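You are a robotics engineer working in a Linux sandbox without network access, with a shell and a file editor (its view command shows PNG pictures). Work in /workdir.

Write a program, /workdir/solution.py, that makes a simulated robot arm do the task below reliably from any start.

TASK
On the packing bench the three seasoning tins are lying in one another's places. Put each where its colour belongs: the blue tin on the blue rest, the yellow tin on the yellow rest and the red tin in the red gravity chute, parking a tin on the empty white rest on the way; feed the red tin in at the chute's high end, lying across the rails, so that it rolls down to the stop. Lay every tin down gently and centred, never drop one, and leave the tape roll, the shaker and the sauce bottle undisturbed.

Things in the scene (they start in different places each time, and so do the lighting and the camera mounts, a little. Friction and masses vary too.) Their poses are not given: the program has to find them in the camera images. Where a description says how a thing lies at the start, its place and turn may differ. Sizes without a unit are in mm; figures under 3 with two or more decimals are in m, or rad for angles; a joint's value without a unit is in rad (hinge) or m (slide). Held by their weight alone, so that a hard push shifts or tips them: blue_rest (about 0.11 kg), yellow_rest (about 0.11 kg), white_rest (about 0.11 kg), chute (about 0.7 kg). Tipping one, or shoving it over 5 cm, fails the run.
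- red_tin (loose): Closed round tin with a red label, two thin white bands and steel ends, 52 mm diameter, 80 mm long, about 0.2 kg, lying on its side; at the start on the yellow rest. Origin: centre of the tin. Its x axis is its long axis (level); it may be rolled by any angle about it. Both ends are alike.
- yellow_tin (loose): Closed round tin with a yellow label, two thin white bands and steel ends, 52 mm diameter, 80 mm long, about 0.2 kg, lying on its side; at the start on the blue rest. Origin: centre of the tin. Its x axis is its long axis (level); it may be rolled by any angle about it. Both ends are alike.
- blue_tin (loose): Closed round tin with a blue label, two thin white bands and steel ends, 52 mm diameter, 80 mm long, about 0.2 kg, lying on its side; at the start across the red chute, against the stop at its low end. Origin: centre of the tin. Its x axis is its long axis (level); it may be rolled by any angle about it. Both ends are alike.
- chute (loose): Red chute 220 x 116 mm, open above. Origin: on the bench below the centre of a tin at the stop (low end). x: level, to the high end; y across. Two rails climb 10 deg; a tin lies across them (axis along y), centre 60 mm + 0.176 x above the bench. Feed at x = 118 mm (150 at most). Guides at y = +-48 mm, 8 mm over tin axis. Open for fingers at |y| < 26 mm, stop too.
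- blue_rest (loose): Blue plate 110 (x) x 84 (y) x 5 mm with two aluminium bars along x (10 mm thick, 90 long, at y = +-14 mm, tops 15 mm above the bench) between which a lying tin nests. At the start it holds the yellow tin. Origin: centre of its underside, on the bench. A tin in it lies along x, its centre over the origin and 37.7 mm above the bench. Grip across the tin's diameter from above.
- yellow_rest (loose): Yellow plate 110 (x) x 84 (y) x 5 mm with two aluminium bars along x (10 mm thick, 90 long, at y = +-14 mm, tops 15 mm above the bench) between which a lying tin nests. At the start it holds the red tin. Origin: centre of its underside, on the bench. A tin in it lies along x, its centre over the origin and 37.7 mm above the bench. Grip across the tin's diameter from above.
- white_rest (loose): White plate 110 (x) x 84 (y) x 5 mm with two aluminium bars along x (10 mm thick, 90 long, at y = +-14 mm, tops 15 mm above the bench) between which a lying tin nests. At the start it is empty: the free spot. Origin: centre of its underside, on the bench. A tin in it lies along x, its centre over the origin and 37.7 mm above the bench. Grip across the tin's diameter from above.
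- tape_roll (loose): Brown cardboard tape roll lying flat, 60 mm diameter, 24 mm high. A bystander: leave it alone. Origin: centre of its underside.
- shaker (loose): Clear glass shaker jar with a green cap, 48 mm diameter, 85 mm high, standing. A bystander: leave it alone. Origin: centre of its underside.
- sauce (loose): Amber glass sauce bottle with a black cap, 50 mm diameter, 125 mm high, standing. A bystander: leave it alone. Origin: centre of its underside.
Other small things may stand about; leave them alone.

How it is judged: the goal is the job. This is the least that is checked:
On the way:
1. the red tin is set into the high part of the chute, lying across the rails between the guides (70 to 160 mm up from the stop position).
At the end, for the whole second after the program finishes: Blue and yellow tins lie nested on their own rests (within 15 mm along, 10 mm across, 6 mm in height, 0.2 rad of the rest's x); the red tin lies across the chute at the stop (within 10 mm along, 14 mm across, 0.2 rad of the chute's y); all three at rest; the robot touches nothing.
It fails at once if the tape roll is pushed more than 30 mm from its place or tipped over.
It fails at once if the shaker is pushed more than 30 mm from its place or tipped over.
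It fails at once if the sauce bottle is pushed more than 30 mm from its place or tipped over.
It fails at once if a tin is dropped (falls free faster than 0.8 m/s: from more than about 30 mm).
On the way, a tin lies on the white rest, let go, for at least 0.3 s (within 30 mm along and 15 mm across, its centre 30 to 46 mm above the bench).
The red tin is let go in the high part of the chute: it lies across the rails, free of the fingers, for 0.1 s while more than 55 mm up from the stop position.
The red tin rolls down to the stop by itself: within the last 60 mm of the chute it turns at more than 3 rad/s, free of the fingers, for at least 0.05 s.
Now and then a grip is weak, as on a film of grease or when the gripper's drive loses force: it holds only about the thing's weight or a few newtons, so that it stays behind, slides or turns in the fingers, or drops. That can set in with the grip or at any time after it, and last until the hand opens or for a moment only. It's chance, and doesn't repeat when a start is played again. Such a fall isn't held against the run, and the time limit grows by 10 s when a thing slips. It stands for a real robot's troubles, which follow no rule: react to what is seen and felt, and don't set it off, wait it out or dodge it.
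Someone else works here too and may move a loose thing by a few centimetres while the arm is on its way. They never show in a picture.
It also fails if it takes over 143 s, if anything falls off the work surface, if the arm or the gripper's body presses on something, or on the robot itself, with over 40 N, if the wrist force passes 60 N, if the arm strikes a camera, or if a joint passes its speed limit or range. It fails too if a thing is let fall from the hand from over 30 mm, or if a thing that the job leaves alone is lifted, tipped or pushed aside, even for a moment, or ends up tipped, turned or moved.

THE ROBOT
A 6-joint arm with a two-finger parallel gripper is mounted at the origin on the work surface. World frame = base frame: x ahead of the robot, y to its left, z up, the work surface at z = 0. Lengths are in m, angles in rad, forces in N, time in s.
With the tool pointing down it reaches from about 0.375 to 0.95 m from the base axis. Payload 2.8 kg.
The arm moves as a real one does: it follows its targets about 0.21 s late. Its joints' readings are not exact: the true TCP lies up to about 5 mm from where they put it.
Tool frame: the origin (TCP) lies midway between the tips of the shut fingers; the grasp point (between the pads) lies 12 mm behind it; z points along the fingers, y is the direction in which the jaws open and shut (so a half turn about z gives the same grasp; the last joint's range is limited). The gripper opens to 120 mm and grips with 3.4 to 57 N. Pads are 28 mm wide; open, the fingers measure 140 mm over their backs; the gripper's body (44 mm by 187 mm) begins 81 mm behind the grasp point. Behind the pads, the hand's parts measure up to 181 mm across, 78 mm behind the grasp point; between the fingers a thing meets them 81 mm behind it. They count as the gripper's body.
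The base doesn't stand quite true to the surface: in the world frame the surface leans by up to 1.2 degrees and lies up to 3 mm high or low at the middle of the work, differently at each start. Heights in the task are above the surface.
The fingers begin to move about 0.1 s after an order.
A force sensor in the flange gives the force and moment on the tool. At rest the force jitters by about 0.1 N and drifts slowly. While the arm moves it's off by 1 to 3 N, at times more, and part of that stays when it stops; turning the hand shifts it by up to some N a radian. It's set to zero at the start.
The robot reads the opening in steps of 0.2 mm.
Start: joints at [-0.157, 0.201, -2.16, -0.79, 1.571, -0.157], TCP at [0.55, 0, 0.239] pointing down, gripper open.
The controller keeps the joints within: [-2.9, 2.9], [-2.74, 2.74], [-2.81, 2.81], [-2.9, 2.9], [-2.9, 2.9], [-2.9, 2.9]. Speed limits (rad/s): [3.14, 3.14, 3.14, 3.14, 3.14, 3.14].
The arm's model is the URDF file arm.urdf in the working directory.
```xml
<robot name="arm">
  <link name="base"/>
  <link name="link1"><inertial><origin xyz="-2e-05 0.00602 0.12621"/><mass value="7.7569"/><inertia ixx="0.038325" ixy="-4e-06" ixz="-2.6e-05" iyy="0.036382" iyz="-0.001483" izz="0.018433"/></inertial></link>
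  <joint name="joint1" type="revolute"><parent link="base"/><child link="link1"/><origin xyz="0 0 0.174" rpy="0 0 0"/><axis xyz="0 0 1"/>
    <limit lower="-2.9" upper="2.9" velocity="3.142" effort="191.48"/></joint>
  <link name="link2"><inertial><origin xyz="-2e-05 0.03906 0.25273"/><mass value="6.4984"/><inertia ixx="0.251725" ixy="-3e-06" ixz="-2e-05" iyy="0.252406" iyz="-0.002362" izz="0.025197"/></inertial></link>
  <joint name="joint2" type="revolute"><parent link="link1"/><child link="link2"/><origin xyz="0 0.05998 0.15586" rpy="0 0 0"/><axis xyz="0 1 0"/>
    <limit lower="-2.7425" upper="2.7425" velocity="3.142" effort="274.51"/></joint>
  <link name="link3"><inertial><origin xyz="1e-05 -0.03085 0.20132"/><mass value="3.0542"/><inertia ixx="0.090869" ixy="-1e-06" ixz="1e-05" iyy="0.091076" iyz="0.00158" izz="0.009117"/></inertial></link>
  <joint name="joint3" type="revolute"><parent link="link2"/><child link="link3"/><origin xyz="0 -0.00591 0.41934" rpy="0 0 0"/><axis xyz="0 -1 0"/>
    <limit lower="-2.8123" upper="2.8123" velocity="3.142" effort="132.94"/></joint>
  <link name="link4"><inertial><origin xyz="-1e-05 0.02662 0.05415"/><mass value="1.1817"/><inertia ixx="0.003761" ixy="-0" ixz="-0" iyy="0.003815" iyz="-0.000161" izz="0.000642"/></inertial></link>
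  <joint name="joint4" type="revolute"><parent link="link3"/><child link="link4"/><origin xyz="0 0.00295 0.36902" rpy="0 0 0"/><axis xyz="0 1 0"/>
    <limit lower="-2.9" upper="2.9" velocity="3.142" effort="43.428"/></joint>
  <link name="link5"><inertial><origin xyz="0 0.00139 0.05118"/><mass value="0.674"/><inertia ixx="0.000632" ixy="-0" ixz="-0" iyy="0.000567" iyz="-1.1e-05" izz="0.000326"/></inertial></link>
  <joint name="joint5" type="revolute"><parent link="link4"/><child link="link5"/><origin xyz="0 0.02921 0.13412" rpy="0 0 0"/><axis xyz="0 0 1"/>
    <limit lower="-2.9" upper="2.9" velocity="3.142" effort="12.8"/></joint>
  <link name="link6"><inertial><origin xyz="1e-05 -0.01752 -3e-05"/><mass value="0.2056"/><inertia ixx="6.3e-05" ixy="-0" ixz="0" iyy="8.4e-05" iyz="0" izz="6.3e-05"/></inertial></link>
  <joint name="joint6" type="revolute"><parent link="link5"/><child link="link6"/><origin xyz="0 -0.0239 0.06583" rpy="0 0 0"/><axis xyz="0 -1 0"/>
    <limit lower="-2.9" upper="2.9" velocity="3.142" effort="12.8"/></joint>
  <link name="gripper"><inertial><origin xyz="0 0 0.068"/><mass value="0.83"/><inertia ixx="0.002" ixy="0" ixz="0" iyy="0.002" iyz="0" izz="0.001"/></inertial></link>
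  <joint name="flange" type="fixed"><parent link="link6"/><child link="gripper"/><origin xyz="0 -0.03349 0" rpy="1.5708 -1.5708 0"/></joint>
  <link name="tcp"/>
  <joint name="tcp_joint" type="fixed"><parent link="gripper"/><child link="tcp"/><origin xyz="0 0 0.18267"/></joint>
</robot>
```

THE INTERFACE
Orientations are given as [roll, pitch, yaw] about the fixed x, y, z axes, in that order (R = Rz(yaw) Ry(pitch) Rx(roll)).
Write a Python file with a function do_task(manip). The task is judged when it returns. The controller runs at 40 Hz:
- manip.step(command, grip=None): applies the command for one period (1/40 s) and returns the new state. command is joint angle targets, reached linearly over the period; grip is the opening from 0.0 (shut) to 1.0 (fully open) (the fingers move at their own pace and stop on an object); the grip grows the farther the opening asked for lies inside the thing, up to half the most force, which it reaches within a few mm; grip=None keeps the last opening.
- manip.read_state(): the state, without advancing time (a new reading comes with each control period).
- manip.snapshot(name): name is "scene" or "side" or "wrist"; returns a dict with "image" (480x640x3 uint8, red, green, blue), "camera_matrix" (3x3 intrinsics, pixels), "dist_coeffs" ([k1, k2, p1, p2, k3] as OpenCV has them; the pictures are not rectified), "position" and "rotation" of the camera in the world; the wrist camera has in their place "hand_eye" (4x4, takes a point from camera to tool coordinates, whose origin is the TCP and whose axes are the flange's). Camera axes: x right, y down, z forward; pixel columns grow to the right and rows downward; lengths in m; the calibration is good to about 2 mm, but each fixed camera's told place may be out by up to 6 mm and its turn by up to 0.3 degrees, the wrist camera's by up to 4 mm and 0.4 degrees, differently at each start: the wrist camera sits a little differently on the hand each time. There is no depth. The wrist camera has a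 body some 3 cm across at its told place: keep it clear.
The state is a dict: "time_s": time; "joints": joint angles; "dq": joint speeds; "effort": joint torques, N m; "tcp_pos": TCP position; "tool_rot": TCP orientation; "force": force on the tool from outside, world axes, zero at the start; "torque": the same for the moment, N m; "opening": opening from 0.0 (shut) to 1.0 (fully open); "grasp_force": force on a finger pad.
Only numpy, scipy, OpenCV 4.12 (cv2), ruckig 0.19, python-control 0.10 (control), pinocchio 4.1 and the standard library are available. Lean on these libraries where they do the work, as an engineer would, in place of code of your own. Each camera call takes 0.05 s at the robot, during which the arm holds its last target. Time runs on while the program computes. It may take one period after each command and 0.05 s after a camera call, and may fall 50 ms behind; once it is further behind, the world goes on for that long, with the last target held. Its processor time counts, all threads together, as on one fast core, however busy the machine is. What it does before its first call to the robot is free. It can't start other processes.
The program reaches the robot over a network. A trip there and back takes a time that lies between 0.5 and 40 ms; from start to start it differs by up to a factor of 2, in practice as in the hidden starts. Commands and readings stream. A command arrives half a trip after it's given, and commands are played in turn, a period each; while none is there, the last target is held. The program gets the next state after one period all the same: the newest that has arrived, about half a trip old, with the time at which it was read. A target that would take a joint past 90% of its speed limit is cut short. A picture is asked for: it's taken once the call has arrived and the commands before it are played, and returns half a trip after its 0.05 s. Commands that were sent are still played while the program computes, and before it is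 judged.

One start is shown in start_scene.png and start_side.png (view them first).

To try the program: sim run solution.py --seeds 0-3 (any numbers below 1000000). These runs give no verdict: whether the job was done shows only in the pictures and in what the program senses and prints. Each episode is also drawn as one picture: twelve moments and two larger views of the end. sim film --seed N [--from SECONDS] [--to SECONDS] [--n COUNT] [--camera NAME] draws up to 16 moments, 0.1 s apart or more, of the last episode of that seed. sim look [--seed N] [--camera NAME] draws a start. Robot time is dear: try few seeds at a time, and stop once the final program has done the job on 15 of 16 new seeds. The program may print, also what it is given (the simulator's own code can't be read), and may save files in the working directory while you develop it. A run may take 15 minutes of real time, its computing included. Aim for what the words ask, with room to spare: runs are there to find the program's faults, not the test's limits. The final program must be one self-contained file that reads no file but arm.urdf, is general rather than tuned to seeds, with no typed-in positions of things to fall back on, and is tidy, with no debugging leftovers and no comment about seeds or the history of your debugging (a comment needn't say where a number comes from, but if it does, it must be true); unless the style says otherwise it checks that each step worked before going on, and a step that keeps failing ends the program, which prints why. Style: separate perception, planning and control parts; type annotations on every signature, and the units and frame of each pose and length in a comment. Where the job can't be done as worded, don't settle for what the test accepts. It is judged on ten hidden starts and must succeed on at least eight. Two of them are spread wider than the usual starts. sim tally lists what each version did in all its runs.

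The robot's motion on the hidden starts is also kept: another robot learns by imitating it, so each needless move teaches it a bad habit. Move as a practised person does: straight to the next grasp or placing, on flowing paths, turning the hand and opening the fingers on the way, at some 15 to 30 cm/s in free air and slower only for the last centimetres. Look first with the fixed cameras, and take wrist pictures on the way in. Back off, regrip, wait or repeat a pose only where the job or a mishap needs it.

View /workdir/start_scene.png

View /workdir/start_side.png

```bash
cd /workdir; ls -la; sim --help; cat arm.urdf | head -50; nproc; python3 -V
```

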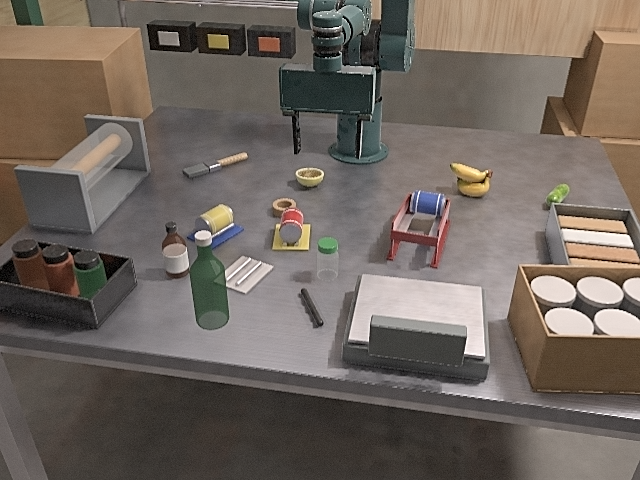

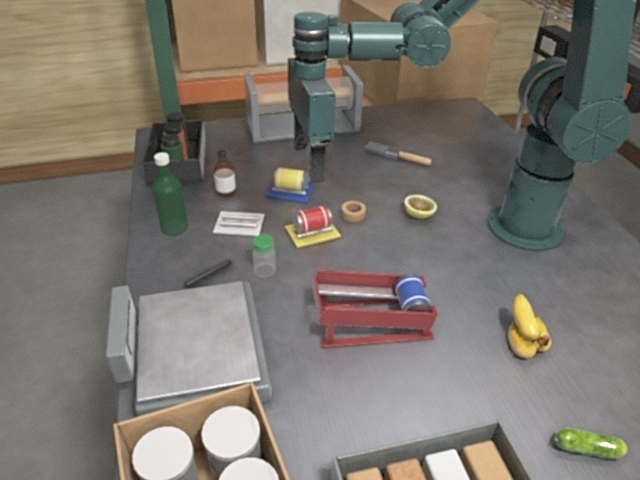

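```text
total 880
drwxr-xr-x  3 agent agent   4096 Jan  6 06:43 .
drwxr-xr-x 23 root  root    4096 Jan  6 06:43 ..
-rw-r--r--  1 agent agent   3051 Jan  1  1970 arm.urdf
drwxr-xr-x  2 agent agent   4096 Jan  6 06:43 pics
-rw-r--r--  1 agent agent 454819 Jan  1  1970 start_scene.png
-rw-r--r--  1 agent agent 425272 Jan  1  1970 start_side.png
usage: sim [-h] {run,look,film,tally} ...

positional arguments:
  {run,look,film,tally}

options:
  -h, --help            show this help message and exit
<robot name="arm">
  <link name="base"/>
  <link name="link1"><inertial><origin xyz="-2e-05 0.00602 0.12621"/><mass value="7.7569"/><inertia ixx="0.038325" ixy="-4e-06" ixz="-2.6e-05" iyy="0.036382" iyz="-0.001483" izz="0.018433"/></inertial></link>
  <joint name="joint1" type="revolute"><parent link="base"/><child link="link1"/><origin xyz="0 0 0.174" rpy="0 0 0"/><axis xyz="0 0 1"/>
    <limit lower="-2.9" upper="2.9" velocity="3.142" effort="191.48"/></joint>
  <link name="link2"><inertial><origin xyz="-2e-05 0.03906 0.25273"/><mass value="6.4984"/><inertia ixx="0.251725" ixy="-3e-06" ixz="-2e-05" iyy="0.252406" iyz="-0.002362" izz="0.025197"/></inertial></link>
  <joint name="joint2" type="revolute"><parent link="link1"/><child link="link2"/><origin xyz="0 0.05998 0.15586" rpy="0 0 0"/><axis xyz="0 1 0"/>
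    <limit lower="-2.7425" upper="2.7425" velocity="3.142" effort="274.51"/></joint>
  <link name="link3"><inertial><origin xyz="1e-05 -0.03085 0.20132"/><mass value="3.0542"/><inertia ixx="0.090869" ixy="-1e-06" ixz="1e-05" iyy="0.091076" iyz="0.00158" izz="0.009117"/></inertial></link>
  <joint name="joint3" type="revolute"><parent link="link2"/><child link="link3"/><origin xyz="0 -0.00591 0.41934" rpy="0 0 0"/><axis xyz="0 -1 0"/>
    <limit lower="-2.8123" upper="2.8123" velocity="3.142" effort="132.94"/></joint>
  <link name="link4"><inertial><origin xyz="-1e-05 0.02662 0.05415"/><mass value="1.1817"/><inertia ixx="0.003761" ixy="-0" ixz="-0" iyy="0.003815" iyz="-0.000161" izz="0.000642"/></inertial></link>
  <joint name="joint4" type="revolute"><parent link="link3"/><child link="link4"/><origin xyz="0 0.00295 0.36902" rpy="0 0 0"/><axis xyz="0 1 0"/>
    <limit lower="-2.9" upper="2.9" velocity="3.142" effort="43.428"/></joint>
  <link name="link5"><inertial><origin xyz="0 0.00139 0.05118"/><mass value="0.674"/><inertia ixx="0.000632" ixy="-0" ixz="-0" iyy="0.000567" iyz="-1.1e-05" izz="0.000326"/></inertial></link>
  <joint name="joint5" type="revolute"><parent link="link4"/><child link="link5"/><origin xyz="0 0.02921 0.13412" rpy="0 0 0"/><axis xyz="0 0 1"/>
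    <limit lower="-2.9" upper="2.9" velocity="3.142" effort="12.8"/></joint>
  <link name="link6"><inertial><origin xyz="1e-05 -0.01752 -3e-05"/><mass value="0.2056"/><inertia ixx="6.3e-05" ixy="-0" ixz="0" iyy="8.4e-05" iyz="0" izz="6.3e-05"/></inertial></link>
  <joint name="joint6" type="revolute"><parent link="link5"/><child link="link6"/><origin xyz="0 -0.0239 0.06583" rpy="0 0 0"/><axis xyz="0 -1 0"/>
    <limit lower="-2.9" upper="2.9" velocity="3.142" effort="12.8"/></joint>
  <link name="gripper"><inertial><origin xyz="0 0 0.068"/><mass value="0.83"/><inertia ixx="0.002" ixy="0" ixz="0" iyy="0.002" iyz="0" izz="0.001"/></inertial></link>
  <joint name="flange" type="fixed"><parent link="link6"/><child link="gripper"/><origin xyz="0 -0.03349 0" rpy="1.5708 -1.5708 0"/></joint>
  <link name="tcp"/>
  <joint name="tcp_joint" type="fixed"><parent link="gripper"/><child link="tcp"/><origin xyz="0 0 0.18267"/></joint>
</robot>4
Python 3.13.15
```

```bash
cd /workdir; for c in run look film tally; do sim $c --help; done; ls pics; for s in 1 2 3; do sim look --seed $s; done; python3 -c "import matplotlib" ; python3 -c "import PIL"; pip list 2>/dev/null
```

```text
usage: sim run [-h] [--seeds SEEDS] [--film] program

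positional arguments:
  program

options:
  -h, --help     show this help message and exit
  --seeds SEEDS
  --film
usage: sim look [-h] [--seed SEED] [--camera CAMERA]

options:
  -h, --help       show this help message and exit
  --seed SEED
  --camera CAMERA
usage: sim film [-h] [--seed SEED] [--from START] [--to STOP] [--n N]
                [--camera CAMERA]

options:
  -h, --help       show this help message and exit
  --seed SEED
  --from START
  --to STOP
  --n N
  --camera CAMERA
usage: sim tally [-h] [program]

positional arguments:
  program

options:
  -h, --help  show this help message and exit
picture: /workdir/pics/look_1.png
picture: /workdir/pics/look_2.png
picture: /workdir/pics/look_3.png
```

View /workdir/pics/look_1.png

View /workdir/pics/look_2.png

View /workdir/pics/look_3.png

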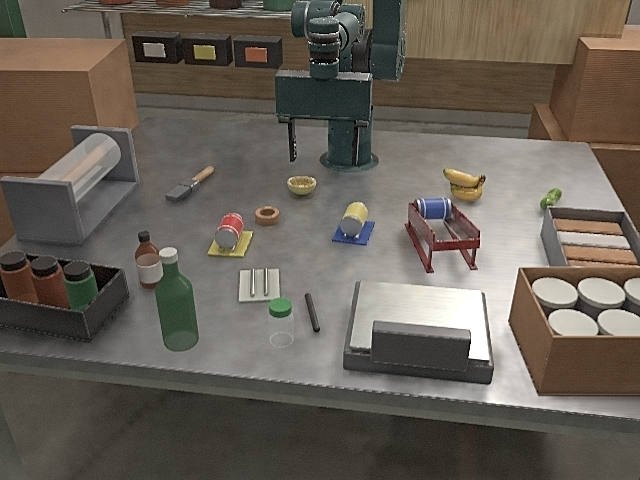

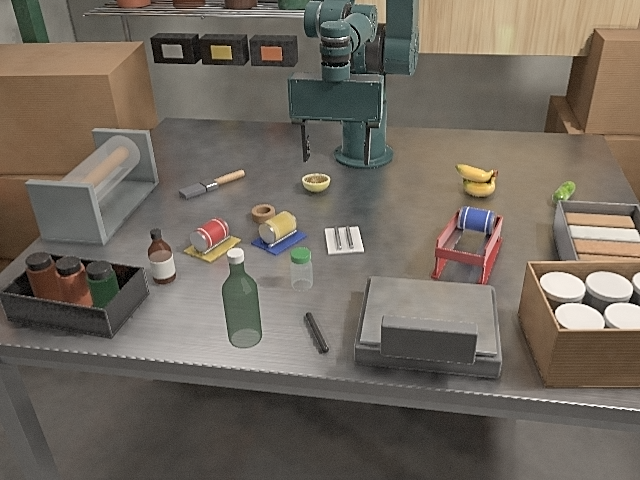

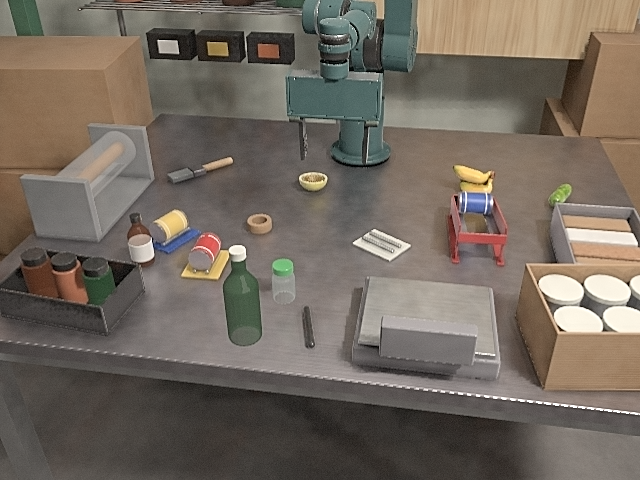

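```bash
cd /workdir; mkdir -p data; cat > cap.py <<'E'
import pickle, time, numpy as np, os
def do_task(manip):
    d={n:manip.snapshot(n) for n in ("scene","side","wrist")}
    d['state']=manip.read_state()
    k=len([f for f in os.listdir('data') if f.startswith('cap')])
    tag=int(abs(d['scene']['position'][0])*1e7)%100000
    pickle.dump(d,open(f'data/cap_{tag}.pkl','wb'))
    print(tag)
    np.set_printoptions(precision=4,suppress=True)
    for n in ("scene","side","wrist"):
        print(n,{a:b for a,b in d[n].items() if a!='image'})
    print(d['state'])
E
time sim run cap.py --seeds 0-1; ls data pics
```

```text
seed 0: ran (1.52 s)
  peaks (forces smoothed over 0.04 s; joint_speed as a share of its limit): {'wrist_N': 0.25, 'joint_speed': 0.0}
  printed:
    64223
    scene {'camera_matrix': array([[616.0953,   0.    , 326.4945],
           [  0.    , 616.0953, 235.9108],
           [  0.    ,   0.    ,   1.    ]]), 'dist_coeffs': array([0.008, 0.   , 0.   , 0.   , 0.   ]), 'position': array([1.7164, 0.1861, 0.8139]), 'rotation': array([-2.1368, -0.0183,  1.7383])}
    side {'camera_matrix': array([[525.5887,   0.    , 308.6611],
           [  0.    , 525.5887, 232.908 ],
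           [  0.    ,   0.    ,   1.    ]]), 'dist_coeffs': array([-0.0773,  0.    ,  0.    ,  0.    ,  0.    ]), 'position': array([0.7468, 0.8749, 0.7617]), 'rotation': array([-2.2251, -0.0199,  2.955 ])}
    wrist {'camera_matrix': array([[475.1647,   0.    , 318.3997],
           [  0.    , 475.1647, 230.6223],
           [  0.    ,   0.    ,   1.    ]]), 'dist_coeffs': array([-0.0898,  0.    ,  0.    ,  0.    ,  0.    ]), 'hand_eye': array([[ 0.0007, -0.9622, -0.2725,  0.0784],
           [ 1.    ,  0.0008, -0.    , -0.0181],
           [ 0.0002, -0.2725,  0.9622, -0.1624],
           [ 0.    ,  0.    ,  0.    ,  1.    ]])}
    {'time_s': 0.2083, 'joints': array([-0.1573,  0.2009, -2.1669, -0.7857,  1.5708, -0.1574]), 'dq': array([-0.0004, -0.0022,  0.0034, -0.0023, -0.0009, -0.0004]), 'effort': array([ -0.4112, -42.0084,  15.3333,  -3.8042,  -0.003 ,   0.    ]), 'tcp_pos': array([0.5457, 0.0008, 0.2345]), 'tool_rot': array([-3.1398,  0.0111,  0.0001]), 'force': array([-0.2676,  0.072 ,  0.2672]), 'torque': array([-0.0043, -0.0008,  0.002 ]), 'grasp_force': 0.0, 'opening': 1.0002081945369754}
seed 1: ran (1.5 s)
  peaks (forces smoothed over 0.04 s; joint_speed as a share of its limit): {'wrist_N': 0.25, 'joint_speed': 0.0}
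  printed:
    19601
    scene {'camera_matrix': array([[616.0953,   0.    , 326.4945],
           [  0.    , 616.0953, 235.9108],
           [  0.    ,   0.    ,   1.    ]]), 'dist_coeffs': array([0.008, 0.   , 0.   , 0.   , 0.   ]), 'position': array([1.732 , 0.1723, 0.753 ]), 'rotation': array([-2.1013, -0.0082,  1.7147])}
    side {'camera_matrix': array([[525.5887,   0.    , 308.6611],
           [  0.    , 525.5887, 232.908 ],
           [  0.    ,   0.    ,   1.    ]]), 'dist_coeffs': array([-0.0773,  0.    ,  0.    ,  0.    ,  0.    ]), 'position': array([0.7584, 0.8989, 0.7604]), 'rotation': array([-2.2168,  0.0018,  2.9249])}
    wrist {'camera_matrix': array([[475.1647,   0.    , 318.3997],
           [  0.    , 475.1647, 230.6223],
           [  0.    ,   0.    ,   1.    ]]), 'dist_coeffs': array([-0.0898,  0.    ,  0.    ,  0.    ,  0.    ]), 'hand_eye': array([[ 0.0007, -0.9622, -0.2725,  0.0784],
           [ 1.    ,  0.0008, -0.    , -0.0181],
           [ 0.0002, -0.2725,  0.9622, -0.1624],
           [ 0.    ,  0.    ,  0.    ,  1.    ]])}
    {'time_s': 0.1917, 'joints': array([-0.1574,  0.2009, -2.167 , -0.7857,  1.5708, -0.1574]), 'dq': array([-0.0002, -0.0017,  0.003 , -0.0021, -0.0003, -0.0002]), 'effort': array([ -0.0777, -41.5871,  15.4953,  -3.8087,   0.0122,  -0.0047]), 'tcp_pos': array([0.5456, 0.0007, 0.2345]), 'tool_rot': array([-3.1398,  0.0113,  0.    ]), 'force': array([-0.0327,  0.1628, -0.1394]), 'torque': array([ 0.0054, -0.0028,  0.0022]), 'grasp_force': 0.0, 'opening': 1.0002081945369754}
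2 run
data:
cap_19601.pkl
cap_64223.pkl

pics:
look_1.png
look_2.png
look_3.png

real	0m3.297s
user	0m0.027s
sys	0m0.000s
```

```bash
cd /workdir; sim run cap.py --seeds 2-9 | grep -A1 printed | grep -v printed | tr -d '\n'; cat > v.py <<'E'
import pickle,cv2,numpy as np
d=pickle.load(open('data/cap_64223.pkl','rb'))
e=pickle.load(open('data/cap_19601.pkl','rb'))
cv2.imwrite('pics/a.png',np.hstack([d['wrist']['image'],e['wrist']['image']])[:,:,::-1])
a=cv2.resize(d['side']['image'][140:360,190:460],None,fx=4,fy=4,interpolation=cv2.INTER_CUBIC)
b=cv2.resize(d['scene']['image'][170:310,180:470],None,fx=4,fy=4,interpolation=cv2.INTER_CUBIC)
cv2.imwrite('pics/b.png',a[:,:,::-1]);cv2.imwrite('pics/c.png',b[:,:,::-1])
E
python3 v.py
```

View /workdir/pics/a.png

View /workdir/pics/b.png

View /workdir/pics/c.png

```text
    20319--    86380--    6337--    28675--    94278--    11480--    34433--    40640
```

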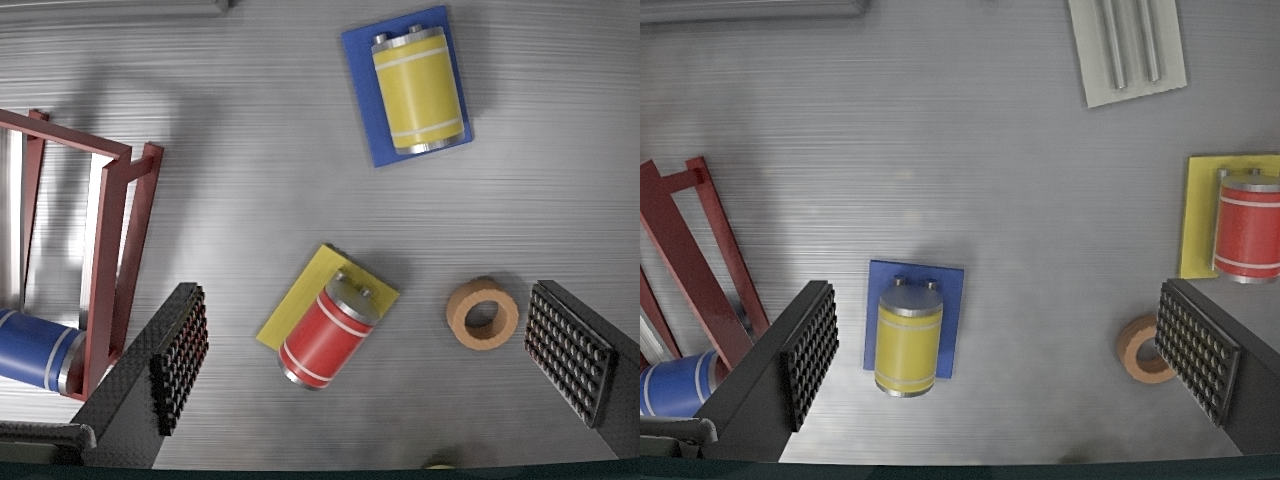

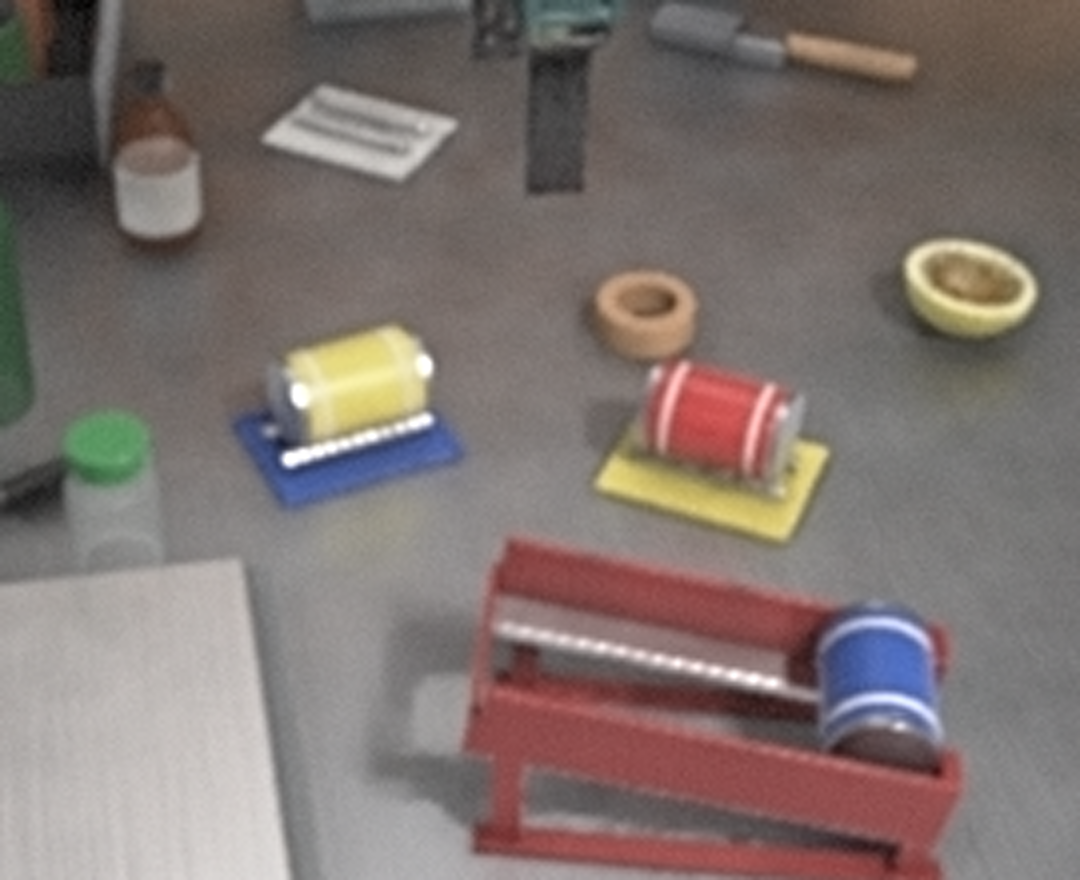

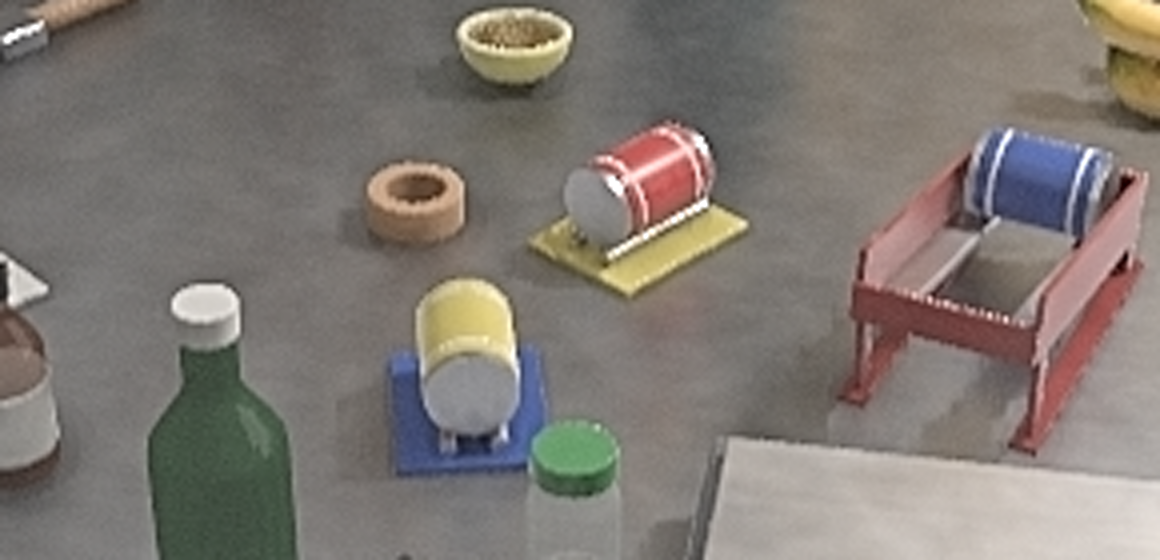

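```bash
cd /workdir; i=0; for t in 64223 19601 20319 86380 6337 28675 94278 11480 34433 40640; do mv data/cap_$t.pkl data/s$i.pkl; i=$((i+1)); done; cat > v.py <<'E'
import pickle,cv2,numpy as np
from scipy.spatial.transform import Rotation as R
D=[pickle.load(open(f'data/s{i}.pkl','rb')) for i in range(10)]
def grid(L,n): 
    while len(L)%n: L.append(L[0]*0)
    return np.vstack([np.hstack(L[i:i+n]) for i in range(0,len(L),n)])
cv2.imwrite('pics/a.png',grid([d['side']['image'][90:450,90:560] for d in D],4)[:,:,::-1])
cv2.imwrite('pics/b.png',grid([d['scene']['image'][130:380,90:560] for d in D],3)[:,:,::-1])
cv2.imwrite('pics/c.png',grid([cv2.resize(d['wrist']['image'],(480,360)) for d in D],4)[:,:,::-1])
def ortho(c,z=0):
    xs,ys=np.meshgrid(np.arange(1.05,.2,-.002),np.arange(.55,-.55,-.002),indexing='ij')
    P=np.stack([xs,ys,0*xs+z],-1).reshape(-1,3)
    Rm=R.from_euler('xyz',c['rotation']).as_matrix()
    p=(P-c['position'])@Rm
    u=cv2.projectPoints(p,np.zeros(3),np.zeros(3),c['camera_matrix'],c['dist_coeffs'])[0].reshape(*xs.shape,2).astype('f4')
    im=cv2.remap(c['image'],u,None,cv2.INTER_LINEAR)
    im[25::50,:]//=2; im[:,25::50]//=2
    return im
cv2.imwrite('pics/d.png',grid([ortho(d['side']) for d in D[:9]],3)[:,:,::-1])
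E
python3 v.py
```

View /workdir/pics/a.png

View /workdir/pics/b.png

View /workdir/pics/c.png

View /workdir/pics/d.png

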